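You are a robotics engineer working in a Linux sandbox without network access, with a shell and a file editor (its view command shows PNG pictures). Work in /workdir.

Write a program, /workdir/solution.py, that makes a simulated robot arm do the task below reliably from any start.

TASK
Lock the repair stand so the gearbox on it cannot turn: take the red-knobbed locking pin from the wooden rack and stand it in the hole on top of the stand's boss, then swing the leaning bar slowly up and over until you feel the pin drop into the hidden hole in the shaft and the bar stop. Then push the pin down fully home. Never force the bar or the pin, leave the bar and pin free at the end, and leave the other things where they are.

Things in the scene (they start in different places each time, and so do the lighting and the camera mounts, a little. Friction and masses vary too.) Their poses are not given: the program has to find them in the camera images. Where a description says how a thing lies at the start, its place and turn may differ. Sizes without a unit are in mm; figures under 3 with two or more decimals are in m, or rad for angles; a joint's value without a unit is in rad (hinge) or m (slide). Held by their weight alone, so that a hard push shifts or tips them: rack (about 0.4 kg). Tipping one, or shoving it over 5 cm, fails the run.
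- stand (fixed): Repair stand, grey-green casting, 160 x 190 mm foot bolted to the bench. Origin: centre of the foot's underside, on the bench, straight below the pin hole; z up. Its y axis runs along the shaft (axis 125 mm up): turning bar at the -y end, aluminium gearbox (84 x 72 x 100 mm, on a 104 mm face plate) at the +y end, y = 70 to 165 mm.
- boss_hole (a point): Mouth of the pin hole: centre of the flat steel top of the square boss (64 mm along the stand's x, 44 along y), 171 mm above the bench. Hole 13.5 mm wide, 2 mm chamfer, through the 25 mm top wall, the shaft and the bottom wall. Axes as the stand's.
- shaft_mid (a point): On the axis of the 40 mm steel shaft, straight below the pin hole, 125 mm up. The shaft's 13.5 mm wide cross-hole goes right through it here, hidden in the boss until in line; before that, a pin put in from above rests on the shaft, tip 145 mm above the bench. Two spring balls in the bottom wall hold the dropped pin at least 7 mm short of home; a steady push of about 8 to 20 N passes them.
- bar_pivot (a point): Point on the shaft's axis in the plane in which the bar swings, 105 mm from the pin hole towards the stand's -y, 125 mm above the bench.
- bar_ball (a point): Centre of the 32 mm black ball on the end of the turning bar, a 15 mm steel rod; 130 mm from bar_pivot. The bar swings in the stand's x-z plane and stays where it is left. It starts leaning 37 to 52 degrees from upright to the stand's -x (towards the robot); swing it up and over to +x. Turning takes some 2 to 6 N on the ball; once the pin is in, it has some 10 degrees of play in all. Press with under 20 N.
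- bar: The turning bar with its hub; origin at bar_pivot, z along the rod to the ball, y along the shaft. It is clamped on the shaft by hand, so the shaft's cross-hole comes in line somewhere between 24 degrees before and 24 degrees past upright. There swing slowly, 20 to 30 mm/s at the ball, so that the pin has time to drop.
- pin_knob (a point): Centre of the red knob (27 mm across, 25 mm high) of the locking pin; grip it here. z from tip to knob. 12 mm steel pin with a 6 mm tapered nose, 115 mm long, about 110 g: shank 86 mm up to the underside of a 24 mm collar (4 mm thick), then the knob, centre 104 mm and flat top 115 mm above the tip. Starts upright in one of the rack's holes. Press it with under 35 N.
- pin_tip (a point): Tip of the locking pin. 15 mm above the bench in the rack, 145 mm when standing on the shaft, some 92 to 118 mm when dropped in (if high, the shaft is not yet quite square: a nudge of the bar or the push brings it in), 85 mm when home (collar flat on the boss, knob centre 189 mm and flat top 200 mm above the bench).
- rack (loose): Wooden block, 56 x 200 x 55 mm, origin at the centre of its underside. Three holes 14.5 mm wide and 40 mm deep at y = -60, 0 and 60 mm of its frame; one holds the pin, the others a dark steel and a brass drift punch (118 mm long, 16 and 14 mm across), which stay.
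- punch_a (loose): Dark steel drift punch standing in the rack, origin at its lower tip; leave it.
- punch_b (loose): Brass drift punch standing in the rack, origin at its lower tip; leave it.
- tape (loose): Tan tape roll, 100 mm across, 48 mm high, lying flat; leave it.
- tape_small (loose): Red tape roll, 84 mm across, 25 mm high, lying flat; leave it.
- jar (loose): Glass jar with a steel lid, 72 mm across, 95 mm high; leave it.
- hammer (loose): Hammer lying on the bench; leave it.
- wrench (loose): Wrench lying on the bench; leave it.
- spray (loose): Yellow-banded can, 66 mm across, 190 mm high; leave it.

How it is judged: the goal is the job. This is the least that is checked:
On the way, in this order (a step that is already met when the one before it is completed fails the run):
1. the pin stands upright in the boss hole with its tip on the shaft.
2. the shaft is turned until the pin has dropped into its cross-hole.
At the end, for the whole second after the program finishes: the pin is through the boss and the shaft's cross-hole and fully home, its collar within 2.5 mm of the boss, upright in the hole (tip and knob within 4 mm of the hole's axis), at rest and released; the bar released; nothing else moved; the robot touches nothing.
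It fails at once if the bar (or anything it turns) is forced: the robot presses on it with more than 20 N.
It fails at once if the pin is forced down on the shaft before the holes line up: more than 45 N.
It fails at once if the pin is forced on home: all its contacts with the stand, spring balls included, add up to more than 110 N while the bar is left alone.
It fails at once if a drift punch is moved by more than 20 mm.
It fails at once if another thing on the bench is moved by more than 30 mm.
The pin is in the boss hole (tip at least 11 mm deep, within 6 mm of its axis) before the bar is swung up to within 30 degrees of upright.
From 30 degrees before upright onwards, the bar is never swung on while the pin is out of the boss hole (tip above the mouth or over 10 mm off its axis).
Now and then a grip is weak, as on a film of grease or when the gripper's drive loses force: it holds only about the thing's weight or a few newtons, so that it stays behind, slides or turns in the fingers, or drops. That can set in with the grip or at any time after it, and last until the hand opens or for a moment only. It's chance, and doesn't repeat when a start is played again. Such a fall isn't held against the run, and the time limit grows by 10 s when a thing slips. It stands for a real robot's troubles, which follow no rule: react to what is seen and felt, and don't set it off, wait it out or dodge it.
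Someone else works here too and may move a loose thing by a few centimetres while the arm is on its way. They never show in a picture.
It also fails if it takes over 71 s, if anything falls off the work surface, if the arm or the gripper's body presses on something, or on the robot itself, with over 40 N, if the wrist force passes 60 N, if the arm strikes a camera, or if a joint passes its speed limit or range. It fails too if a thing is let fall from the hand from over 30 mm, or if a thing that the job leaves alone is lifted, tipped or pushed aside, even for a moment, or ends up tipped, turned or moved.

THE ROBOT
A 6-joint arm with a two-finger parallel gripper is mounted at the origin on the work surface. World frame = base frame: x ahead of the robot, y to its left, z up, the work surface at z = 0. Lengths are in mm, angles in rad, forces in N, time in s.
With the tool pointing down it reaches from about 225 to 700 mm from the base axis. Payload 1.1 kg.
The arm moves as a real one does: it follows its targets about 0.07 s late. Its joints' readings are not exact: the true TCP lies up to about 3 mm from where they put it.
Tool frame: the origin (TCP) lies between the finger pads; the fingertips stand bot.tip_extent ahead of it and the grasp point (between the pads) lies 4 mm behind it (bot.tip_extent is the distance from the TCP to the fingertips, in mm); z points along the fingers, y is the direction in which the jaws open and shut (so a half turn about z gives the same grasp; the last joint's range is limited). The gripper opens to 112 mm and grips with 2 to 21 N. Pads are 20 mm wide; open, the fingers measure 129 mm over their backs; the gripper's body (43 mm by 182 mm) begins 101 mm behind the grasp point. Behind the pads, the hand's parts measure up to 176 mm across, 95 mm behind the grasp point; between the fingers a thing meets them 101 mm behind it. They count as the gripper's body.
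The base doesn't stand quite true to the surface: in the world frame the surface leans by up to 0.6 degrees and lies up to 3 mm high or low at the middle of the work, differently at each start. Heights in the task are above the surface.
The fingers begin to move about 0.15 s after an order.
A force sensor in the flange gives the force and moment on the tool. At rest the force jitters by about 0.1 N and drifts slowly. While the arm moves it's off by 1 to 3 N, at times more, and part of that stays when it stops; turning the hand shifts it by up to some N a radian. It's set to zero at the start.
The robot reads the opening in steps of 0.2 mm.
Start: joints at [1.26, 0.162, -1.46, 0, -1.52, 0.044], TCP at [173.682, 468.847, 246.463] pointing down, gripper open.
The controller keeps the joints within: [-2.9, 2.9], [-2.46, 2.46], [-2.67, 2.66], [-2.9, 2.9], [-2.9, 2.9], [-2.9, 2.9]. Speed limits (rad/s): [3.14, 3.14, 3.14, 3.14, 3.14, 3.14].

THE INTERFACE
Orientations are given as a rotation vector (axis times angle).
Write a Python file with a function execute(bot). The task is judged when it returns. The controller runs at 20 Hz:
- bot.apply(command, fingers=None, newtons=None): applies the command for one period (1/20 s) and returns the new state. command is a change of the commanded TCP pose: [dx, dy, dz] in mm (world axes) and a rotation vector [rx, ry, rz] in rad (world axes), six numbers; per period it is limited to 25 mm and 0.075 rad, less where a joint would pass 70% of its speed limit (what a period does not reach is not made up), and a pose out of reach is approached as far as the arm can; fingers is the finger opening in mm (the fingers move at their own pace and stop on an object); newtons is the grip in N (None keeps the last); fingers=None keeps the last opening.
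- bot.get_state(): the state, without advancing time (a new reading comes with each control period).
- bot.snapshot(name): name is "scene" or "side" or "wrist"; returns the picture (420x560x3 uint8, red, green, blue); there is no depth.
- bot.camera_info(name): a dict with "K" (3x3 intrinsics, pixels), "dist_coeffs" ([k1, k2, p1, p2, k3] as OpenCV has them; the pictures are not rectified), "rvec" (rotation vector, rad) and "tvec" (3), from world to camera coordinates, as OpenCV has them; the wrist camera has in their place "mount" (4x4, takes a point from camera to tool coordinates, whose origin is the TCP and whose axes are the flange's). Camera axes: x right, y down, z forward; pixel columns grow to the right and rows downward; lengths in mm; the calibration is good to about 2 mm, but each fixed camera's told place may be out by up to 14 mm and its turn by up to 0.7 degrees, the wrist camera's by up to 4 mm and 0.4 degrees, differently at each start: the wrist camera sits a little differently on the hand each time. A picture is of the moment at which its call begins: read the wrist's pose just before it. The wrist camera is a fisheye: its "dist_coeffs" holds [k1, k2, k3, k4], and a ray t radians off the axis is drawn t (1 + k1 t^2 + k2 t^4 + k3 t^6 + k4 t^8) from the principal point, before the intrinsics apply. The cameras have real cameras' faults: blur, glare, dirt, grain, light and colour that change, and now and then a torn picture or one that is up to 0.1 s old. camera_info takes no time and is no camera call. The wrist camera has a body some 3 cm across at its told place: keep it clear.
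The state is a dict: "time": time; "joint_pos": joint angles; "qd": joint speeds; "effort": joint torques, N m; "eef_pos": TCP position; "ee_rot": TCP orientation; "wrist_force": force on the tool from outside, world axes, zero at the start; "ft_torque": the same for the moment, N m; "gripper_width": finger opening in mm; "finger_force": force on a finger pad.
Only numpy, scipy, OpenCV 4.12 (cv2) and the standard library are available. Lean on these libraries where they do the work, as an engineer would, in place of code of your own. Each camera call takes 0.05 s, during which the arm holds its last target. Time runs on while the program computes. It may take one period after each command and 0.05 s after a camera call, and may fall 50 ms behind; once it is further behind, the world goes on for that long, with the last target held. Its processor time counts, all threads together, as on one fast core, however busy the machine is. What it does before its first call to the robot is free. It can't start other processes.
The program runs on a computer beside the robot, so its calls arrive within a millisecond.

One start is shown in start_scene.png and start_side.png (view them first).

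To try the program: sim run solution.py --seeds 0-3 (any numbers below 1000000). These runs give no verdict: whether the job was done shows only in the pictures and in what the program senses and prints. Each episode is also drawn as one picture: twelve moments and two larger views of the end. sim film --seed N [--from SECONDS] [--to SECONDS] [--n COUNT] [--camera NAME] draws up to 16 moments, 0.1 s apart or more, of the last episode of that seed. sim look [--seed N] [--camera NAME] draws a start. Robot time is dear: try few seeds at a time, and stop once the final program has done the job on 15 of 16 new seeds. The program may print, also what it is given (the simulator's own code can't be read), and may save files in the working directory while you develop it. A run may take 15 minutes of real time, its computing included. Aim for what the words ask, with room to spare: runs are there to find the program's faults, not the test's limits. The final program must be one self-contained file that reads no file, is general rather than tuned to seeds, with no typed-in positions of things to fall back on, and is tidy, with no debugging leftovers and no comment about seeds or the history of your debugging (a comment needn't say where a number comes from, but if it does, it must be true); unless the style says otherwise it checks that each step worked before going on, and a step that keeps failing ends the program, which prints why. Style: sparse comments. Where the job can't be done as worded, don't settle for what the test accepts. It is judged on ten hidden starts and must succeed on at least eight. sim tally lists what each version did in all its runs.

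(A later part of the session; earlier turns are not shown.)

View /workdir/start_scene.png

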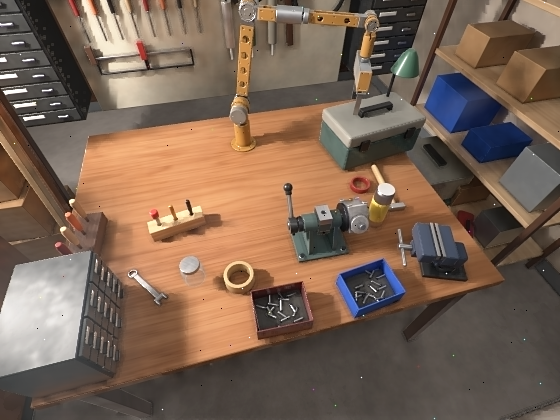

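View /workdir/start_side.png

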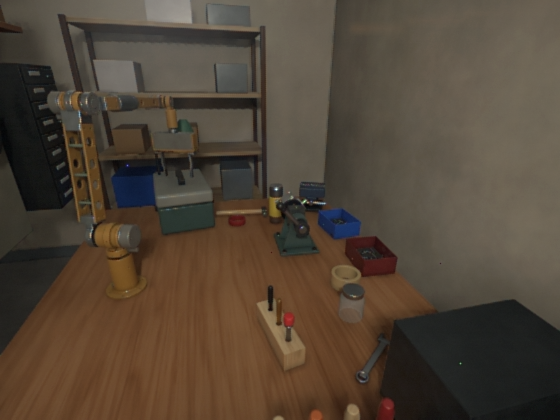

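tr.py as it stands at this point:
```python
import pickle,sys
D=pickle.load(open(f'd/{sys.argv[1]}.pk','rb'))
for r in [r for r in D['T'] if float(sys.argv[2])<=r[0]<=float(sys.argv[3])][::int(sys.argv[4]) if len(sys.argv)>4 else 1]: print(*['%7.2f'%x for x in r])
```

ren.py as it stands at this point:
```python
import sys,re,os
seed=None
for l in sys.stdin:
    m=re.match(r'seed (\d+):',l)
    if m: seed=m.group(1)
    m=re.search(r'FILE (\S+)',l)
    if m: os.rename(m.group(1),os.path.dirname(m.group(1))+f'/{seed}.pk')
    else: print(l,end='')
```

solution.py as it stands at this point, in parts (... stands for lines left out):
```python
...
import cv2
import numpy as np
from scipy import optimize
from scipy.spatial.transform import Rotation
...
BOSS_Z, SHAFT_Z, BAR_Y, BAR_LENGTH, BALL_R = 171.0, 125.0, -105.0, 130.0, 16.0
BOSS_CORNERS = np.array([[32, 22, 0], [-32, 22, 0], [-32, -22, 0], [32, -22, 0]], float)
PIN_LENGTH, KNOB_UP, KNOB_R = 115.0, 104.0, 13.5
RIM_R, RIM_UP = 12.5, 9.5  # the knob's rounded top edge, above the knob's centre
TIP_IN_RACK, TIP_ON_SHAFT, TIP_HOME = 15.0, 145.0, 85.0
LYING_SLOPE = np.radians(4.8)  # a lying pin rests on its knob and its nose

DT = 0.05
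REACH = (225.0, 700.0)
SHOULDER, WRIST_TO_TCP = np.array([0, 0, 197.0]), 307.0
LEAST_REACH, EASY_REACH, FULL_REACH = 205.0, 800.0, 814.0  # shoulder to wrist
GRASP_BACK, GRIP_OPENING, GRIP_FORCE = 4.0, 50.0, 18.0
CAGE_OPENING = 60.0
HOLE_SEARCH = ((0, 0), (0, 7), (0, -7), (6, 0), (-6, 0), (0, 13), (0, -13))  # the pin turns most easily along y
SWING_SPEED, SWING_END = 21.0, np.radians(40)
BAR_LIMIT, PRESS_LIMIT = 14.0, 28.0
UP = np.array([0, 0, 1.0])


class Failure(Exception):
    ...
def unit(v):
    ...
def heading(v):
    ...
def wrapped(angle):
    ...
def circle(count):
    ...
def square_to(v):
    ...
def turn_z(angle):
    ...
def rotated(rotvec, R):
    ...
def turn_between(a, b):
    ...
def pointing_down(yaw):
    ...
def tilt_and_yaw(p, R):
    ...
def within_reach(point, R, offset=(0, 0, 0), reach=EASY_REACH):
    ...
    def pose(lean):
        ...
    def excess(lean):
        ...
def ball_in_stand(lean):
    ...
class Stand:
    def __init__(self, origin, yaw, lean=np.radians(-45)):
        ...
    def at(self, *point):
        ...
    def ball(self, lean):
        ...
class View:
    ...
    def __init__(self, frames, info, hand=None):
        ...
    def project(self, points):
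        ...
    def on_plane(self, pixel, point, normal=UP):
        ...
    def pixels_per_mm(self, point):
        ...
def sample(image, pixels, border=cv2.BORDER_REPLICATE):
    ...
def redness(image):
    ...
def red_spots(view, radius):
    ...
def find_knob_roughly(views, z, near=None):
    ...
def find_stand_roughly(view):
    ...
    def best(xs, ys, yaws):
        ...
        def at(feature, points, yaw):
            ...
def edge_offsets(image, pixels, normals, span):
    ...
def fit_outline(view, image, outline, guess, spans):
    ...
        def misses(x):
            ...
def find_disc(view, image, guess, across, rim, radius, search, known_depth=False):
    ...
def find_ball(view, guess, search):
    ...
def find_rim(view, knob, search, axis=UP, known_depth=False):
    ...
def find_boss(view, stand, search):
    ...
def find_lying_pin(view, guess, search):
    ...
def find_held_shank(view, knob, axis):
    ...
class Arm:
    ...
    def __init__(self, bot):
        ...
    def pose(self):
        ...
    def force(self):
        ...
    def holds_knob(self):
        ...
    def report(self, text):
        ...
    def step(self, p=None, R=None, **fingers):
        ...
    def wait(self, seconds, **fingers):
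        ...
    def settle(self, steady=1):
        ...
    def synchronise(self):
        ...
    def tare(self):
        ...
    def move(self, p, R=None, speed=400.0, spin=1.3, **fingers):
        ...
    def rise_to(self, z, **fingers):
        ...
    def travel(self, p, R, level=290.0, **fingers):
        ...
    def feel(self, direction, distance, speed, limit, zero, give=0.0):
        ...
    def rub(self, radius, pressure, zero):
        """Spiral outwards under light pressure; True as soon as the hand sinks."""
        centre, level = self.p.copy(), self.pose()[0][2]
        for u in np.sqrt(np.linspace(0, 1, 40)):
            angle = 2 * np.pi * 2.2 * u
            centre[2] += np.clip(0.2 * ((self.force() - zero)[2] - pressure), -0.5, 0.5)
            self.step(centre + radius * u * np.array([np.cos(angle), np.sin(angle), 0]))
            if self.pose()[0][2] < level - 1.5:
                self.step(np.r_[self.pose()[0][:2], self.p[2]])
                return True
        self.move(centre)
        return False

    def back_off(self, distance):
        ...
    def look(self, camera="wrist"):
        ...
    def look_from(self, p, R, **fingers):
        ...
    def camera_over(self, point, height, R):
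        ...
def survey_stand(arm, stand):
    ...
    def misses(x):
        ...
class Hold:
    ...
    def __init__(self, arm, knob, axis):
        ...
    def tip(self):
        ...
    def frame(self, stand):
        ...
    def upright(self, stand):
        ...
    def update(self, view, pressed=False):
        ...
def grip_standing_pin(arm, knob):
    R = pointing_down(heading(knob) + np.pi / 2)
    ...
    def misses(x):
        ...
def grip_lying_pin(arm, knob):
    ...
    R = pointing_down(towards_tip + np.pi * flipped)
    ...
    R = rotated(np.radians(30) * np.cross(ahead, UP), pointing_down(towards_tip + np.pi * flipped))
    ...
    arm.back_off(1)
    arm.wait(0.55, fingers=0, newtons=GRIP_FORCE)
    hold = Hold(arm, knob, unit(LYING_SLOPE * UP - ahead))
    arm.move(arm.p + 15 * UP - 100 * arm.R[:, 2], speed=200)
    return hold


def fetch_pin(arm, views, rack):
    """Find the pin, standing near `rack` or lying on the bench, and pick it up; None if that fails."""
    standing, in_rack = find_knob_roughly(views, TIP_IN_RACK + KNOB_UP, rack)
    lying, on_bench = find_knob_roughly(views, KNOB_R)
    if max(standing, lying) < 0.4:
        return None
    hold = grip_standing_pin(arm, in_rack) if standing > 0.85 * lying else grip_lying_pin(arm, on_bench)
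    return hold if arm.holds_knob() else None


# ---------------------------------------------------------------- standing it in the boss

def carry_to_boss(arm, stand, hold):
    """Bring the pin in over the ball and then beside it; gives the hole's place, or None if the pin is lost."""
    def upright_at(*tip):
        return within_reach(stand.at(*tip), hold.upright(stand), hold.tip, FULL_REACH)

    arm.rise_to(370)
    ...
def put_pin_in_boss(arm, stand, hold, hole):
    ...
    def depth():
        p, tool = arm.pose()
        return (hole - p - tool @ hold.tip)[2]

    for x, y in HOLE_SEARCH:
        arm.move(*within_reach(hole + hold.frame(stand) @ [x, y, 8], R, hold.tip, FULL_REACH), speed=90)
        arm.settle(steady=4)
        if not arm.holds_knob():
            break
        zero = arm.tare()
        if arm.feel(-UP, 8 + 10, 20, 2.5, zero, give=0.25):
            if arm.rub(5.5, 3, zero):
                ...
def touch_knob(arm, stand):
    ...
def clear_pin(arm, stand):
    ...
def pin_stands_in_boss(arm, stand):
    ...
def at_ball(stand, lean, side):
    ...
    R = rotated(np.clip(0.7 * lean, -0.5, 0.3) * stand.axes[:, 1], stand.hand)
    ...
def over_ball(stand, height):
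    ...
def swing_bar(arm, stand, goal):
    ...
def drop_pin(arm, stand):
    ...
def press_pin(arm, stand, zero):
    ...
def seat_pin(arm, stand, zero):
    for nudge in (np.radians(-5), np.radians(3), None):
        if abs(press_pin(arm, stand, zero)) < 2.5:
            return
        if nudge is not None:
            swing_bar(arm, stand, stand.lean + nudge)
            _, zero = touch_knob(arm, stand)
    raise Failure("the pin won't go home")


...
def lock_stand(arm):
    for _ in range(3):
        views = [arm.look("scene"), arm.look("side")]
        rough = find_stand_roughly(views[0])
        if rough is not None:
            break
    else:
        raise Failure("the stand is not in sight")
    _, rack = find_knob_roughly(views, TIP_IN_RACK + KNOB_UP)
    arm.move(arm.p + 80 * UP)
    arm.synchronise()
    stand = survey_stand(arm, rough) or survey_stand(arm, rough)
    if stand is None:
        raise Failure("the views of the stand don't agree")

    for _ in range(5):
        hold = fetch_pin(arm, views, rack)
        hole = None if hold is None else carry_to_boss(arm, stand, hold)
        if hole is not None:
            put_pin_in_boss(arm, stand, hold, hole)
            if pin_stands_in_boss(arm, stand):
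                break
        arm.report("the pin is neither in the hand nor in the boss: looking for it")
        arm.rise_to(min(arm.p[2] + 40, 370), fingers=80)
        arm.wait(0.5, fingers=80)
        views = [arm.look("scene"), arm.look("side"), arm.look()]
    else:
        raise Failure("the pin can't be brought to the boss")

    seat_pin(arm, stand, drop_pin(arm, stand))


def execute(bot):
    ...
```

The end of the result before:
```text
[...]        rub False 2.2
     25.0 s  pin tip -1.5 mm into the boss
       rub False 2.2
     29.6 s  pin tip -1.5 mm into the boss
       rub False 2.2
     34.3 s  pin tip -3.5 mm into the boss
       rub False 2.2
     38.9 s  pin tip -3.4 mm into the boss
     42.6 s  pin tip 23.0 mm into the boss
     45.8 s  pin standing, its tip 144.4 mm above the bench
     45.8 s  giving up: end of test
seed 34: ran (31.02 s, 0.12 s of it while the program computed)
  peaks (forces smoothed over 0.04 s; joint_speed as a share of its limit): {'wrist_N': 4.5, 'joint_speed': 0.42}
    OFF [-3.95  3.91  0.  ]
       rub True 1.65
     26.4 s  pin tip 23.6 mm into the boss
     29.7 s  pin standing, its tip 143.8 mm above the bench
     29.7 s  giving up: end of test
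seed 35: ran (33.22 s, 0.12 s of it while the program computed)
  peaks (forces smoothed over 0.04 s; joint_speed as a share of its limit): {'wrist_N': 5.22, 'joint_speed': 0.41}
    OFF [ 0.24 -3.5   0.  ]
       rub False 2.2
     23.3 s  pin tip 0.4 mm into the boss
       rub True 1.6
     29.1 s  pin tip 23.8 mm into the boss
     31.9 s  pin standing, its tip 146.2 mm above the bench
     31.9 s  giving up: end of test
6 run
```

```bash
cd /workdir; python3 tr.py 35 20.8 23.3 2 | cut -c1-80; python3 tr.py 32 21.8 24.3 2| cut -c1-80
```

```text
  20.82  670.54   40.69  266.31    0.37    0.08    1.38    1.04    0.58   -1.01 
  20.93  670.54   40.69  264.31    0.34    0.01    3.06    0.19    0.23    1.65 
  21.02  670.01   41.40  264.44    0.83   -0.74    2.87    0.33    0.57    2.50 
  21.12  669.36   39.72  264.84    1.07    0.94    2.49    1.08    0.47    2.04 
  21.23  671.00   38.78  265.24   -0.39    0.98    2.12    0.38    0.67    1.79 
  21.32  672.66   39.73  265.41   -1.60   -0.23    1.94    0.72    0.91    2.01 
  21.43  673.01   41.62  265.76   -0.92   -1.96    1.57    0.17    0.15    2.96 
  21.52  671.97   43.24  266.38    0.38   -2.36    0.96    0.11   -0.15    2.76 
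  21.62  670.13   43.84  266.96    2.10   -2.05    0.32    0.29   -0.26    3.14 
  21.73  668.29   43.26  267.59    3.52   -1.75   -0.27    1.30   -0.29    2.79 
  21.82  667.07   41.76  268.10    3.90   -0.97   -0.73    1.70    0.41    2.54 
  21.93  666.79   39.84  268.39    2.35    0.79   -0.97    0.91    0.05    1.32 
  22.02  667.50   38.03  268.35    0.78    2.85   -0.89    1.68    0.01    1.62 
  22.12  668.97   36.77  268.37   -1.59    3.88   -0.85    0.64    0.02   -0.10 
  22.23  670.85   36.30  267.80   -2.92    2.58   -0.27    1.39   -0.36    0.16 
  22.32  672.75   36.69  267.29   -3.43    1.13    0.21    0.59    0.12    0.20 
  22.43  674.32   37.83  266.87   -2.14   -0.15    0.61    0.12    0.40    0.51 
  22.52  675.30   39.51  266.51   -1.05   -1.48    0.98    0.16    0.09    1.31 
  22.62  675.54   41.44  266.49   -0.10   -2.92    0.98    0.21   -0.28    1.45 
  22.73  675.04   43.32  266.46    0.63   -4.40    1.00   -0.06   -0.04    1.62 
  22.82  673.88   44.88  266.46    2.11   -4.81    0.97   -0.06   -0.52    2.86 
  22.93  672.24   45.92  267.05    3.33   -3.32    0.34    0.78   -0.62    2.52 
  23.02  671.39   43.31  267.05    3.69    1.09    0.31    0.85   -0.47    2.26 
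  23.12  670.54   40.69  267.05    2.67    3.23    0.11    1.99   -0.08   -0.06 
  21.82  601.21   78.71  272.01    0.32   -0.99   -0.63   -0.49   -0.47   -0.88 
  21.92  601.21   78.71  270.01    0.26   -1.16    0.69    0.23   -0.25    2.54 
  22.02  600.68   79.42  270.44    0.66   -2.00    0.26    0.13   -0.35    2.84 
  22.12  600.03   77.74  270.83    1.08    0.75   -0.10    0.16   -0.50    2.05 
  22.22  601.67   76.80  270.99   -0.59    1.29   -0.27    0.35   -0.78    2.37 
  22.32  603.33   77.75  271.11   -2.02   -0.11   -0.38   -0.07    0.17    1.72 
  22.42  603.68   79.64  271.05   -2.01   -1.58   -0.34    0.30   -0.49    1.91 
  22.52  602.64   81.26  271.24   -0.85   -1.77   -0.50    0.56   -0.76    1.81 
  22.62  600.80   81.86  271.29    1.06   -0.96   -0.54    0.08   -0.91    2.95 
  22.72  598.96   81.28  271.67    2.45   -0.23   -0.90    0.27   -1.58    2.59 
  22.82  597.74   79.78  271.98    3.07    1.20   -1.20    1.12   -1.05    2.15 
  22.92  597.46   77.86  272.11    1.65    3.43   -1.32    0.88   -0.06    2.21 
  23.02  598.17   76.06  272.23    0.38    3.79   -1.45    0.82    0.58    1.04 
  23.12  599.64   74.79  272.00   -1.55    4.10   -1.22    0.90    0.51    1.22 
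  23.22  601.52   74.32  271.77   -3.30    4.51   -0.99   -0.34    0.48    1.28 
  23.32  603.42   74.71  271.47   -4.47    2.50   -0.74   -0.87    0.16    1.18 
  23.42  604.99   75.85  271.37   -3.17    0.84   -0.68    0.11   -0.08    1.76 
  23.52  605.97   77.53  271.35   -1.79   -0.64   -0.65   -0.97   -0.06    1.64 
  23.62  606.21   79.46  271.24   -0.61   -2.24   -0.48   -0.72   -0.26    1.52 
  23.72  605.71   81.34  271.15    0.22   -3.85   -0.37   -0.96   -0.44    2.18 
  23.82  604.55   82.90  271.26    1.52   -4.43   -0.48   -1.08   -0.89    2.19 
  23.92  602.91   83.94  271.54    3.16   -3.09   -0.75    0.24   -1.53    2.30 
  24.02  602.06   81.33  271.54    3.40    1.02   -0.75    0.22   -0.50    2.65 
  24.12  601.21   78.71  271.54    2.96    2.11   -0.75    0.79   -0.77    2.01
```

```bash
cd /workdir; python3 - <<'E'
s=open('solution.py').read()
def rep(a,b,n=1):
    global s
    assert s.count(a)==n,(s.count(a),a)
    s=s.replace(a,b)
rep("np.sqrt(np.linspace(0, 1, 40))","np.sqrt(np.linspace(0, 1, 70))")
rep("angle = 2 * np.pi * 2.2 * u","angle = 2 * np.pi * 3 * u")
rep("self.step(centre + radius * u * np","self.step(centre + (SLACK + radius * u) * np")
rep("arm.rub(5.5, 3, zero)","arm.rub(6.5, 3, zero)")
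rep("GRASP_BACK, GRIP","SLACK = 2.5  # of a small sideways move, what friction in the joints swallows\nGRASP_BACK, GRIP")
rep("((0, 0), (0, 7), (0, -7), (6, 0), (-6, 0), (0, 13), (0, -13))","((0, 0), (0, 7), (0, -7), (7, 0), (-7, 0))")
open('solution.py','w').write(s)
E
cat solution.py dev.py off.py > p8.py;  sim run p8.py --seeds 31,32,33,35 | python3 ren.py | grep -v -E 'find_knob_r|drawn|printed|grip_st|stand at'
```

```text
seed 31: ran (27.22 s, 0.12 s of it while the program computed)
  peaks (forces smoothed over 0.04 s; joint_speed as a share of its limit): {'wrist_N': 5.64, 'joint_speed': 0.43}
    OFF [-4.24 -5.39  0.  ]
       rub True 0.8
     22.9 s  pin tip 25.4 mm into the boss
     25.9 s  pin standing, its tip 145.1 mm above the bench
     25.9 s  giving up: end of test
seed 32: ran (28.72 s, 0.12 s of it while the program computed)
  peaks (forces smoothed over 0.04 s; joint_speed as a share of its limit): {'wrist_N': 4.84, 'joint_speed': 0.42}
    OFF [ 1.99 -4.5   0.  ]
       rub True 0.35
     24.1 s  pin tip 27.4 mm into the boss
     27.4 s  pin standing, its tip 143.6 mm above the bench
     27.4 s  giving up: end of test
seed 33: ran (29.97 s, 0.12 s of it while the program computed)
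  peaks (forces smoothed over 0.04 s; joint_speed as a share of its limit): {'wrist_N': 4.64, 'joint_speed': 0.42}
    OFF [ 6.7  -1.64  0.  ]
       rub True 1.05
     25.5 s  pin tip 25.0 mm into the boss
     28.7 s  pin standing, its tip 144.7 mm above the bench
     28.7 s  giving up: end of test
seed 35: ran (26.67 s, 0.12 s of it while the program computed)
  peaks (forces smoothed over 0.04 s; joint_speed as a share of its limit): {'wrist_N': 5.34, 'joint_speed': 0.41}
    OFF [ 2.46 -2.9   0.  ]
     22.5 s  pin tip 24.4 mm into the boss
     25.4 s  pin standing, its tip 146.1 mm above the bench
     25.4 s  giving up: end of test
4 run
```

```bash
cd /workdir; python3 - <<'E'
s=open('solution.py').read()
def rep(a,b,n=1):
    global s
    assert s.count(a)==n,(s.count(a),a)
    s=s.replace(a,b)
def between(a,b,new):
    global s
    i=s.index(a);j=s.index(b,i);s=s[:i]+new+s[j:]
between("def fetch_pin","# ------",'''def fetch_pin(arm, views, rack):
    """Pick the pin up; gives the hold, or None, and the place in the rack from which it was first taken."""
    standing, in_rack = find_knob_roughly(views, TIP_IN_RACK + KNOB_UP, rack)
    lying, on_bench = (0, None) if rack is None else find_knob_roughly(views, KNOB_R)
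    if max(standing, lying) < 0.4:
        return None, rack
    hold = grip_standing_pin(arm, in_rack) if standing > 0.85 * lying else grip_lying_pin(arm, on_bench)
    if rack is None and hold is not None:
        rack = in_rack
    return (hold if arm.holds_knob() else None), rack


''')
rep("    _, rack = find_knob_roughly(views, TIP_IN_RACK + KNOB_UP)\n","")
rep("    for _ in range(5):\n        hold = fetch_pin","    rack = None\n    for _ in range(4):\n        hold, rack = fetch_pin")
rep("            _, zero = touch_knob(arm, stand)\n    raise","            _, zero = touch_knob(arm, stand)\n    raise")
open('solution.py','w').write(s)
E
python3 -m pyflakes solution.py 2>&1 | head; awk 'length>120' solution.py; sed -n '/^# -* arm/,$p' solution.py; sim run solution.py --seeds 200-207 | grep -v -E 'printed|drawn'
```

```text
# ---------------------------------------------------------------- arm

class Arm:
    """Keeps the commanded pose (p, R) and turns changes of it into the controller's steps."""

    def __init__(self, bot):
        self.bot = bot
        self.cameras = {name: dict(bot.camera_info(name)) for name in ("scene", "side", "wrist")}
        self.mount = self.cameras["wrist"]["mount"] = np.array(self.cameras["wrist"]["mount"], float)
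        self.state = bot.get_state()
        self.p, self.R = self.pose()

    def pose(self):
        return np.array(self.state["eef_pos"], float), Rotation.from_rotvec(self.state["ee_rot"]).as_matrix()

    def force(self):
        return np.array(self.state["wrist_force"], float)

    def holds_knob(self):
        return 20 < self.state["gripper_width"] < 32

    def report(self, text):
        print(f"{self.state['time']:5.1f} s  {text}")

    def step(self, p=None, R=None, **fingers):
        p, R = self.p if p is None else p, self.R if R is None else R
        self.state = self.bot.apply([*(p - self.p), *turn_between(self.R, R)], **fingers)
        self.p, self.R = p, R

    def wait(self, seconds, **fingers):
        for _ in range(round(seconds / DT)):
            self.step(**fingers)

    def settle(self, steady=1):
        """Wait for the joints to creep onto their targets and to stay there for some periods."""
        self.wait(0.25)
        close = 0
        for _ in range(8 + 3 * steady):
            close = close + 1 if np.linalg.norm(self.pose()[0] - self.p) < 0.7 else 0
            if close >= steady:
                break
            self.step()

    def synchronise(self):
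        """Take out any offset between the controller's target and the one kept here."""
        self.wait(0.3)
        p, R = self.pose()
        self.state = self.bot.apply([*(self.p - p), *turn_between(R, self.R)])

    def tare(self):
        readings = []
        for _ in range(4):
            self.step()
            readings.append(self.force())
        return np.mean(readings, axis=0)

    def move(self, p, R=None, speed=400.0, spin=1.3, **fingers):
        start, R = self.p, self.R if R is None else R
        (tilt0, yaw0), (tilt1, yaw1) = tilt_and_yaw(start, self.R), tilt_and_yaw(p, R)
        distance, turn = np.linalg.norm(p - start), np.linalg.norm([*(tilt1 - tilt0), yaw1 - yaw0])
        seconds = max(1.5 * distance / speed, 1.5 * turn / spin, np.sqrt(distance / 220), np.sqrt(turn))
        limit = np.linalg.norm(self.force()) + 12
        for u in np.linspace(0, 1, int(seconds / DT) + 2)[1:]:
            if np.linalg.norm(self.force()) > limit:
                self.step(self.pose()[0])
                raise Failure("the hand ran into something")
            u = u * u * (3 - 2 * u)
            self.step(start + u * (p - start),
                      rotated(tilt0 + u * (tilt1 - tilt0), pointing_down(yaw0 + u * (yaw1 - yaw0))), **fingers)

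    def rise_to(self, z, **fingers):
        if self.p[2] < z - 5:
            self.move(*within_reach(np.r_[self.p[:2], z], self.R), **fingers)

    def travel(self, p, R, level=290.0, **fingers):
        """Go to a pose, keeping at least at `level` on the way unless it is close by."""
        if np.linalg.norm((p - self.p)[:2]) > 120:
            self.rise_to(level, **fingers)
            if p[2] < level - 5:
                self.move(*within_reach(np.r_[p[:2], level], R), **fingers)
        self.move(p, R, **fingers)

    def feel(self, direction, distance, speed, limit, zero, give=0.0):
        """Advance until the force against the motion passes the limit (True), yielding sideways by `give`."""
        for _ in range(int(np.ceil(distance / (speed * DT)))):
            force = self.force() - zero
            against = -force @ direction
            if against > limit or np.linalg.norm(force) > limit + 5:
                return True
            sideways = force + against * direction
            sideways *= max(0.0, 1 - 0.8 / (np.linalg.norm(sideways) + 1e-9))
            stride = min(speed * DT, distance)
            distance -= stride
            self.step(self.p + stride * direction + np.clip(give * sideways, -0.8, 0.8))
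        return False

    def rub(self, radius, pressure, zero):
        """Spiral outwards under light pressure; True as soon as the hand sinks."""
        centre, level = self.p.copy(), self.pose()[0][2]
        for u in np.sqrt(np.linspace(0, 1, 70)):
            angle = 2 * np.pi * 3 * u
            centre[2] += np.clip(0.2 * ((self.force() - zero)[2] - pressure), -0.5, 0.5)
            self.step(centre + (SLACK + radius * u) * np.array([np.cos(angle), np.sin(angle), 0]))
            if self.pose()[0][2] < level - 1.5:
                self.step(np.r_[self.pose()[0][:2], self.p[2]])
                return True
        self.move(centre)
        return False

    def back_off(self, distance):
        """Rise from where the hand really is, which under load is not where it was sent."""
        self.move(self.pose()[0] + distance * UP, speed=120)

    def look(self, camera="wrist"):
        frames, poses = [], []
        for _ in range(3):
            poses.append(self.pose())
            frames.append(self.bot.snapshot(camera))
            self.state = self.bot.get_state()
        return View(frames, self.cameras[camera], poses[1] if camera == "wrist" else None)

    def look_from(self, p, R, **fingers):
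        self.travel(p, R, **fingers)
        self.settle()
        return self.look()

    def camera_over(self, point, height, R):
        """Hand pose that puts the wrist camera this high above a point."""
        return within_reach(point + height * UP, R, self.mount[:3, 3])


# ---------------------------------------------------------------- finding the stand

def survey_stand(arm, stand):
    """Stand pose and bar lean; two turns of the hand also tell where the wrist camera really sits."""
    ahead = (arm.mount @ [0, -30, 310, 1])[:3]
    sightings = []
    for turn in (0.25, np.pi / 2):
        for x, y in ((-55, -55), (-15, -70), (-90, -35)):
            view = arm.look_from(*within_reach(stand.at(x, y, 200), pointing_down(stand.yaw + turn), ahead))
            boss = find_boss(view, stand, 45)
            if boss is None:
                continue
            stand = Stand(view.on_plane(boss[0], BOSS_Z * UP) - BOSS_Z * UP, boss[1])
            ball = find_ball(view, stand.ball(stand.lean), 28)
            if ball is not None:
                sightings.append((view, *boss, ball))
                break
        else:
            raise Failure("the wrist camera can't make out the boss and the ball")

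    def misses(x):
        trial, shift = Stand(x[:3], x[3]), x[5:]
        out = [x[2] / 3, *(shift / 2.5)]
        for view, hole, yaw, ball in sightings:
            seen = view.project(np.array([trial.at(0, 0, BOSS_Z), trial.ball(x[4])]) - view.tool @ shift)
            out += [*((seen - [hole, ball]).ravel() / 0.8), (yaw - x[3]) / 0.008]
        return out

    fit = optimize.least_squares(misses, [*stand.origin, stand.yaw, stand.lean, 0, 0, 0], loss="soft_l1")
    if np.abs(fit.fun).max() > 8:
        return None
    arm.mount[:3, 3] += fit.x[5:]
    arm.report(f"stand at {fit.x[:3].round(1)}, turned {np.degrees(fit.x[3]):.1f} deg, "
               f"bar at {np.degrees(fit.x[4]):.1f} deg")
    return Stand(fit.x[:3], fit.x[3], fit.x[4])


# ---------------------------------------------------------------- fetching the pin

class Hold:
    """Knob centre and pin axis (tip to knob) in tool coordinates."""

    def __init__(self, arm, knob, axis):
        p, R = arm.pose()
        self.knob, self.axis = R.T @ (knob - p), R.T @ axis
        self.knob[1] = self.axis[1] = 0  # the jaws centre the knob and square it

    @property
    def tip(self):
        return self.knob - KNOB_UP * self.axis

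    def frame(self, stand):
        """Level axes to work in at the stand; a slanted hand comes from the side, where the arm can reach."""
        return stand.axes if abs(self.axis[0]) < 0.3 else turn_z(heading(stand.origin))

    def upright(self, stand):
        """Hand orientation that holds the pin upright at the stand."""
        R = self.frame(stand) @ pointing_down(np.pi / 2)
        return rotated(Rotation.align_vectors([UP], [R @ self.axis])[0].as_rotvec(), R)

    def update(self, view, pressed=False):
        """Follow the knob if its top faces the camera; gives how far the pin slid out of the hand."""
        axis, knob = view.tool @ self.axis, view.tcp + view.tool @ self.knob
        if axis @ unit(view.eye - knob) < 0.7:
            return 0.0
        pixel = find_rim(view, knob, 14, axis, known_depth=True)
        if pixel is None:
            return 0.0
        slides = np.arange(-45, 0.1, 0.5) if pressed else np.arange(0, 30, 0.5)
        misses = np.linalg.norm(view.project(knob + (RIM_UP - slides[:, None]) * axis) - pixel, axis=1)
        slid = slides[misses.argmin()]
        if 0 < slid < 4:  # too little to tell from a shift across the pads
            slid = 0.0
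        rim = view.on_plane(pixel, knob + (RIM_UP - slid) * axis, axis)
        self.knob = view.tool.T @ (rim - RIM_UP * axis - view.tcp)
        return slid


def grip_standing_pin(arm, knob):
    R = pointing_down(heading(knob) + np.pi / 2)
    above = arm.look_from(*arm.camera_over(knob, 230, R), fingers=70)
    first = find_rim(above, knob, 70)
    if first is None:
        return None
    knob = above.on_plane(first, knob + RIM_UP * UP) - RIM_UP * UP
    aslant = arm.look_from(knob + 35 * UP, R, fingers=GRIP_OPENING)
    second = find_rim(aslant, knob, 40)
    if second is None:
        return None

    def misses(x):
        rim = x + RIM_UP * UP
        return [*(above.project(rim) - first), *(aslant.project(rim) - second), (x[2] - knob[2]) / 4]

    fit = optimize.least_squares(misses, knob)
    if np.abs(fit.fun).max() > 3:
        return None
    knob = fit.x
    arm.move(np.r_[knob[:2], arm.p[2]])
    if not arm.feel(-UP, arm.p[2] - knob[2] + GRASP_BACK, 50, 4, arm.tare()):
        arm.settle()
        view = arm.look()
        pixel = find_rim(view, knob, 40)
        if pixel is not None and np.linalg.norm((view.on_plane(pixel, knob + RIM_UP * UP) - view.tcp)[:2]) < 6:
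            arm.wait(0.5, fingers=0, newtons=GRIP_FORCE)
            hold = Hold(arm, knob, UP)
            arm.move(arm.p + 55 * UP, speed=120)
            return hold
    arm.back_off(55)
    return None


def grip_lying_pin(arm, knob):
    """Grip a fallen pin with the hand slanted along it, so that it can be turned upright."""
    view = arm.look_from(*arm.camera_over(knob, 440, pointing_down(heading(knob) + np.pi / 2)), fingers=80)
    found = find_lying_pin(view, knob, 90)
    if found is None:
        return None
    knob, towards_tip = found
    flipped = abs(wrapped(towards_tip - heading(knob))) > np.radians(120)
    R = pointing_down(towards_tip + np.pi * flipped)
    for _ in range(3):
        found = find_lying_pin(arm.look_from(*arm.camera_over(knob + 30 * R[:, 0], 430, R)), knob, 50)
        if found is None:
            return None
        still = np.linalg.norm(found[0] - knob) < 5
        knob, towards_tip = found
        if still:
            break
    ahead = turn_z(towards_tip)[:, 0]
    R = rotated(np.radians(30) * np.cross(ahead, UP), pointing_down(towards_tip + np.pi * flipped))
    arm.move(*within_reach(knob + 45 * UP, R, (0, 0, -1), FULL_REACH), speed=250, spin=0.7, fingers=GRIP_OPENING)
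    arm.synchronise()
    zero = arm.tare()
    touched = arm.feel(-UP, 32, 50, 3, zero) or arm.feel(-UP, 24, 20, 3, zero)
    p, R = arm.pose()
    fingertip = p[2] + arm.bot.tip_extent * R[2, 2] - 10 * abs(R[2, 0])
    if not touched or fingertip > 18:
        arm.back_off(130)
        return None
    knob[2] = fingertip + KNOB_R
    arm.back_off(1)
    arm.wait(0.55, fingers=0, newtons=GRIP_FORCE)
    hold = Hold(arm, knob, unit(LYING_SLOPE * UP - ahead))
    arm.move(arm.p + 15 * UP - 100 * arm.R[:, 2], speed=200)
    return hold


def fetch_pin(arm, views, rack):
    """Pick the pin up; gives the hold, or None, and the place in the rack from which it was first taken."""
    standing, in_rack = find_knob_roughly(views, TIP_IN_RACK + KNOB_UP, rack)
    lying, on_bench = (0, None) if rack is None else find_knob_roughly(views, KNOB_R)
    if max(standing, lying) < 0.4:
        return None, rack
    hold = grip_standing_pin(arm, in_rack) if standing > 0.85 * lying else grip_lying_pin(arm, on_bench)
    if rack is None and hold is not None:
        rack = in_rack
    return (hold if arm.holds_knob() else None), rack


# ---------------------------------------------------------------- standing it in the boss

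def carry_to_boss(arm, stand, hold):
    """Bring the pin in over the ball and then beside it; gives the hole's place, or None if the pin is lost."""
    def upright_at(*tip):
        return within_reach(stand.at(*tip), hold.upright(stand), hold.tip, FULL_REACH)

    arm.rise_to(370)
    for waypoint in ((-140, 5, 268), (-105, -5, BOSS_Z + 45)):
        if not arm.holds_knob():
            return None
        arm.move(*upright_at(*waypoint))
    if hold.axis[0] < -0.3:  # slanted, with the camera under the hand
        arm.settle()
        view = arm.look()
        hold.knob, hold.axis = find_held_shank(view, hold.knob, hold.axis)
    else:
        viewpoint = (-115, -35, BOSS_Z + 45) if hold.axis[0] > 0.3 else (0, -55, BOSS_Z + 30)
        view = arm.look_from(*upright_at(*viewpoint))
        slid = hold.update(view)
        if slid and arm.holds_knob():
            arm.report(f"the pin has slid {slid:.0f} mm in the fingers")
    if not arm.holds_knob():
        return None
    hole, boss = stand.at(0, 0, BOSS_Z), find_boss(view, stand, 12)
    return hole if boss is None else view.on_plane(boss[0], hole)


def put_pin_in_boss(arm, stand, hold, hole):
    """Feel the pin into the hole, down to the shaft, and let go of it."""
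    R, bore = hold.upright(stand), BOSS_Z - TIP_ON_SHAFT

    def depth():
        p, tool = arm.pose()
        return (hole - p - tool @ hold.tip)[2]

    for x, y in HOLE_SEARCH:
        arm.move(*within_reach(hole + hold.frame(stand) @ [x, y, 8], R, hold.tip, FULL_REACH), speed=90)
        arm.settle(steady=4)
        if not arm.holds_knob():
            break
        zero = arm.tare()
        if arm.feel(-UP, 8 + 10, 20, 2.5, zero, give=0.25):
            if arm.rub(6.5, 3, zero):
                arm.feel(-UP, 8, 15, 8, zero, give=0.25)
            hold.update(arm.look(), pressed=True)
        if depth() > 5.5:
            if arm.feel(-UP, bore + 8 - depth(), 20, 4, zero, give=0.25) and depth() < bore - 4:
                arm.feel(-UP, bore + 8 - depth(), 15, 10, zero, give=0.25)
            hold.update(arm.look(), pressed=True)
        if not arm.holds_knob():
            break
        arm.report(f"pin tip {depth():.1f} mm into the boss")
        if depth() > bore - 9:
            break
        arm.back_off(max(depth(), 0) + 7)
    else:
        raise Failure("the pin doesn't find the hole in the boss")
    arm.back_off(0)
    arm.wait(0.45, fingers=CAGE_OPENING)
    arm.move(*within_reach(arm.p - 20 * arm.R[:, 2] + 25 * UP, arm.R))


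def touch_knob(arm, stand):
    """Set the closed fingertips on the knob; gives the pin tip's height, or None, and the force's zero."""
    clear = TIP_ON_SHAFT + PIN_LENGTH + arm.bot.tip_extent + 12
    arm.rise_to(stand.origin[2] + clear + 5)
    arm.move(*within_reach(stand.at(0, 0, clear), stand.hand, reach=FULL_REACH), fingers=0)
    arm.settle()
    for _ in range(10):
        if arm.state["gripper_width"] > 4:
            arm.step()
    zero = arm.tare()
    if not arm.feel(-UP, clear - TIP_HOME - PIN_LENGTH + 4, 40, 3, zero):
        return None, zero
    return arm.pose()[0][2] - stand.origin[2] - arm.bot.tip_extent - PIN_LENGTH, zero


def clear_pin(arm, stand):
    arm.back_off(8)
    arm.rise_to(stand.origin[2] + 295)


def pin_stands_in_boss(arm, stand):
    """Feel for the knob's top, which also gives the stand's height as the arm measures it."""
    tip, _ = touch_knob(arm, stand)
    clear_pin(arm, stand)
    if tip is None or abs(tip - TIP_ON_SHAFT) > 9:
        return False
    arm.report(f"pin standing, its tip {tip:.1f} mm above the bench")
    stand.origin[2] += tip - TIP_ON_SHAFT
    return True


# ---------------------------------------------------------------- swinging the bar

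def at_ball(stand, lean, side):
    """Open hand around the ball, a pad touching it if side is 1 (pushing to +x) or -1."""
    R = rotated(np.clip(0.7 * lean, -0.5, 0.3) * stand.axes[:, 1], stand.hand)
    return within_reach(stand.ball(lean), R, (0, -side * (CAGE_OPENING / 2 - BALL_R), -2))


def over_ball(stand, height):
    p, R = at_ball(stand, stand.lean, 0)
    return within_reach(p - height * R[:, 2], R)


def swing_bar(arm, stand, goal):
    """Push the ball along its arc towards the goal lean; True if the bar stopped short of it."""
    side = np.sign(goal - stand.lean)
    arm.move(*over_ball(stand, 55), speed=200, spin=0.8, fingers=CAGE_OPENING)
    arm.settle()
    p, R = at_ball(stand, stand.lean, 0)
    zero = arm.tare()
    if arm.feel(unit(p - arm.p), np.linalg.norm(p - arm.p), 70, 6, zero):
        arm.back_off(50)
        raise Failure("the fingers met something on the way down to the ball")
    lean = stand.lean - 0.04 * side
    arm.move(*at_ball(stand, lean, side))
    zero, pushes, stopped = arm.tare(), [], False
    while side * (goal - lean) > 0 and not stopped:
        lean += side * (35 if lean < np.radians(-34) else SWING_SPEED) * DT / BAR_LENGTH
        arm.step(*at_ball(stand, lean, side))
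        force = (zero - arm.force()) @ stand.axes
        pushes.append(side * (force[0] * np.cos(lean) - force[2] * np.sin(lean)))
        # The stop is a rise over the running drag, which is known once the bar has got going.
        moving = side * (lean - stand.lean) > np.radians(9)
        rise = pushes[-1] - np.median(pushes[-16:])
        stopped = np.linalg.norm(force) > BAR_LIMIT or (moving and rise > 4)
    stand.lean = lean - side * np.linalg.norm(arm.pose()[0] - arm.p) / BAR_LENGTH
    arm.move(*at_ball(stand, stand.lean, 0))
    arm.report(f"bar {'stopped' if stopped else 'swung'} at {np.degrees(stand.lean):.1f} deg, "
               f"pushed with up to {max(pushes):.1f} N")
    arm.move(*over_ball(stand, 45))
    return stopped


def drop_pin(arm, stand):
    """Swing until the pin has dropped; leaves the fingertips on the knob and gives the force's zero."""
    goal = SWING_END
    for _ in range(4):
        stopped = swing_bar(arm, stand, goal)
        tip, zero = touch_knob(arm, stand)
        if tip is None:
            clear_pin(arm, stand)
            raise Failure("the pin is no longer in the boss")
        arm.report(f"pin tip {tip:.1f} mm above the bench")
        if tip < TIP_ON_SHAFT - 15:
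            return zero
        clear_pin(arm, stand)
        if not stopped:
            goal = -np.sign(goal) * SWING_END
    raise Failure("the pin doesn't drop into the shaft")


# ---------------------------------------------------------------- pressing it home

def press_pin(arm, stand, zero):
    """Press on the knob, then feel for the boss on both sides of it; gives the gap under the collar."""
    home = stand.origin[2] + TIP_HOME + PIN_LENGTH + arm.bot.tip_extent
    arm.feel(-UP, 75, 14, 22, zero, give=0.15)
    if arm.pose()[0][2] > home + 3:
        arm.feel(-UP, 50, 8, PRESS_LIMIT, zero, give=0.15)
        arm.wait(0.3)
    top = arm.pose()[0]
    arm.back_off(8)
    arm.move(np.r_[stand.origin[:2], arm.p[2]], stand.hand, fingers=44)
    arm.wait(0.45)
    zero = arm.tare()
    if not (arm.feel(-UP, arm.p[2] - home + 19, 50, 4, zero) or arm.feel(-UP, 22, 20, 4, zero)):
        clear_pin(arm, stand)
        raise Failure("the fingers don't find the top of the boss")
    gap = top[2] - arm.pose()[0][2] - (TIP_HOME + PIN_LENGTH - BOSS_Z)
    clear_pin(arm, stand)
    arm.report(f"collar {gap:.1f} mm above the boss")
    return gap


def seat_pin(arm, stand, zero):
    for nudge in (np.radians(-5), np.radians(3), None):
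        if abs(press_pin(arm, stand, zero)) < 2.5:
            return
        if nudge is not None:
            swing_bar(arm, stand, stand.lean + nudge)
            _, zero = touch_knob(arm, stand)
    raise Failure("the pin won't go home")


# ---------------------------------------------------------------- the job

def lock_stand(arm):
    for _ in range(3):
        views = [arm.look("scene"), arm.look("side")]
        rough = find_stand_roughly(views[0])
        if rough is not None:
            break
    else:
        raise Failure("the stand is not in sight")
    arm.move(arm.p + 80 * UP)
    arm.synchronise()
    stand = survey_stand(arm, rough) or survey_stand(arm, rough)
    if stand is None:
        raise Failure("the views of the stand don't agree")

    rack = None
    for _ in range(4):
        hold, rack = fetch_pin(arm, views, rack)
        hole = None if hold is None else carry_to_boss(arm, stand, hold)
        if hole is not None:
            put_pin_in_boss(arm, stand, hold, hole)
            if pin_stands_in_boss(arm, stand):
                break
        arm.report("the pin is neither in the hand nor in the boss: looking for it")
        arm.rise_to(min(arm.p[2] + 40, 370), fingers=80)
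        arm.wait(0.5, fingers=80)
        views = [arm.look("scene"), arm.look("side"), arm.look()]
    else:
        raise Failure("the pin can't be brought to the boss")

    seat_pin(arm, stand, drop_pin(arm, stand))


def execute(bot):
    arm = Arm(bot)
    try:
        lock_stand(arm)
        arm.report("done: the stand is locked")
    except Failure as failure:
        arm.report(f"giving up: {failure}")
seed 200: ran (46.2 s, 0.1 s of it while the program computed)
  peaks (forces smoothed over 0.04 s; joint_speed as a share of its limit): {'wrist_N': 21.9, 'joint_speed': 0.42}
      5.7 s  stand at [ 5.484e+02  2.602e+02 -5.000e-01], turned -11.4 deg, bar at -44.3 deg
     24.1 s  pin tip 26.4 mm into the boss
     27.4 s  pin standing, its tip 146.1 mm above the bench
     36.4 s  bar stopped at 8.5 deg, pushed with up to 8.0 N
     39.7 s  pin tip 95.3 mm above the bench
     44.9 s  collar -0.2 mm above the boss
     44.9 s  done: the stand is locked
seed 201: ran (54.4 s, 0.15 s of it while the program computed)
  peaks (forces smoothed over 0.04 s; joint_speed as a share of its limit): {'wrist_N': 21.74, 'joint_speed': 0.42}
      6.7 s  stand at [586.1 155.8  -2.3], turned 2.5 deg, bar at -47.1 deg
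     14.4 s  the pin is neither in the hand nor in the boss: looking for it
     31.6 s  pin tip 22.9 mm into the boss
     34.8 s  pin standing, its tip 145.1 mm above the bench
     44.1 s  bar stopped at 6.8 deg, pushed with up to 7.8 N
     48.0 s  pin tip 95.6 mm above the bench
     53.1 s  collar 0.0 mm above the boss
     53.1 s  done: the stand is locked
seed 202: ran (42.7 s, 0.1 s of it while the program computed)
  peaks (forces smoothed over 0.04 s; joint_speed as a share of its limit): {'wrist_N': 23.19, 'joint_speed': 0.42}
      6.1 s  stand at [491.6   3.8  -0.7], turned 6.1 deg, bar at -41.9 deg
     21.9 s  pin tip 27.5 mm into the boss
     24.9 s  pin standing, its tip 143.5 mm above the bench
     32.8 s  bar stopped at 2.5 deg, pushed with up to 6.0 N
     36.4 s  pin tip 96.1 mm above the bench
     41.4 s  collar 0.0 mm above the boss
     41.4 s  done: the stand is locked
seed 203: ran (2.2 s)
  peaks (forces smoothed over 0.04 s; joint_speed as a share of its limit): {'wrist_N': 0.04, 'joint_speed': 0.0}
      0.9 s  giving up: the stand is not in sight
seed 204: ran (44.3 s, 0.1 s of it while the program computed)
  peaks (forces smoothed over 0.04 s; joint_speed as a share of its limit): {'wrist_N': 21.67, 'joint_speed': 0.46}
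      5.7 s  stand at [6.310e+02 2.248e+02 3.000e-01], turned -9.6 deg, bar at -37.6 deg
     24.6 s  pin tip 24.4 mm into the boss
     27.6 s  pin standing, its tip 146.9 mm above the bench
     34.0 s  bar stopped at -8.8 deg, pushed with up to 7.2 N
     37.8 s  pin tip 94.7 mm above the bench
     43.0 s  collar 0.0 mm above the boss
     43.0 s  done: the stand is locked
seed 205: ran (41.5 s, 0.05 s of it while the program computed)
  peaks (forces smoothed over 0.04 s; joint_speed as a share of its limit): {'wrist_N': 21.58, 'joint_speed': 0.44}
      5.5 s  stand at [5.275e+02 1.832e+02 4.000e-01], turned -11.0 deg, bar at -42.2 deg
     20.9 s  pin tip 25.5 mm into the boss
     24.2 s  pin standing, its tip 144.3 mm above the bench
     31.2 s  bar stopped at -11.2 deg, pushed with up to 6.3 N
     35.0 s  pin tip 95.8 mm above the bench
     40.2 s  collar 0.1 mm above the boss
     40.2 s  done: the stand is locked
seed 206: ran (45.1 s, 0.05 s of it while the program computed)
  peaks (forces smoothed over 0.04 s; joint_speed as a share of its limit): {'wrist_N': 22.25, 'joint_speed': 0.49}
      6.2 s  stand at [679.8 112.7  -1.6], turned -6.0 deg, bar at -50.9 deg
     24.1 s  pin tip 27.4 mm into the boss
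     27.2 s  pin standing, its tip 144.3 mm above the bench
     34.4 s  bar stopped at -13.8 deg, pushed with up to 7.3 N
     38.2 s  pin tip 95.8 mm above the bench
     43.8 s  collar -0.1 mm above the boss
     43.8 s  done: the stand is locked
seed 207: ran (47.7 s, 0.1 s of it while the program computed)
  peaks (forces smoothed over 0.04 s; joint_speed as a share of its limit): {'wrist_N': 21.97, 'joint_speed': 0.42}
      6.3 s  stand at [518.8 229.    2.4], turned 1.7 deg, bar at -47.5 deg
     25.1 s  pin tip 28.0 mm into the boss
     28.2 s  pin standing, its tip 145.0 mm above the bench
     37.5 s  bar stopped at 5.8 deg, pushed with up to 5.2 N
     41.4 s  pin tip 95.2 mm above the bench
     46.4 s  collar -0.1 mm above the boss
     46.4 s  done: the stand is locked
8 run
```

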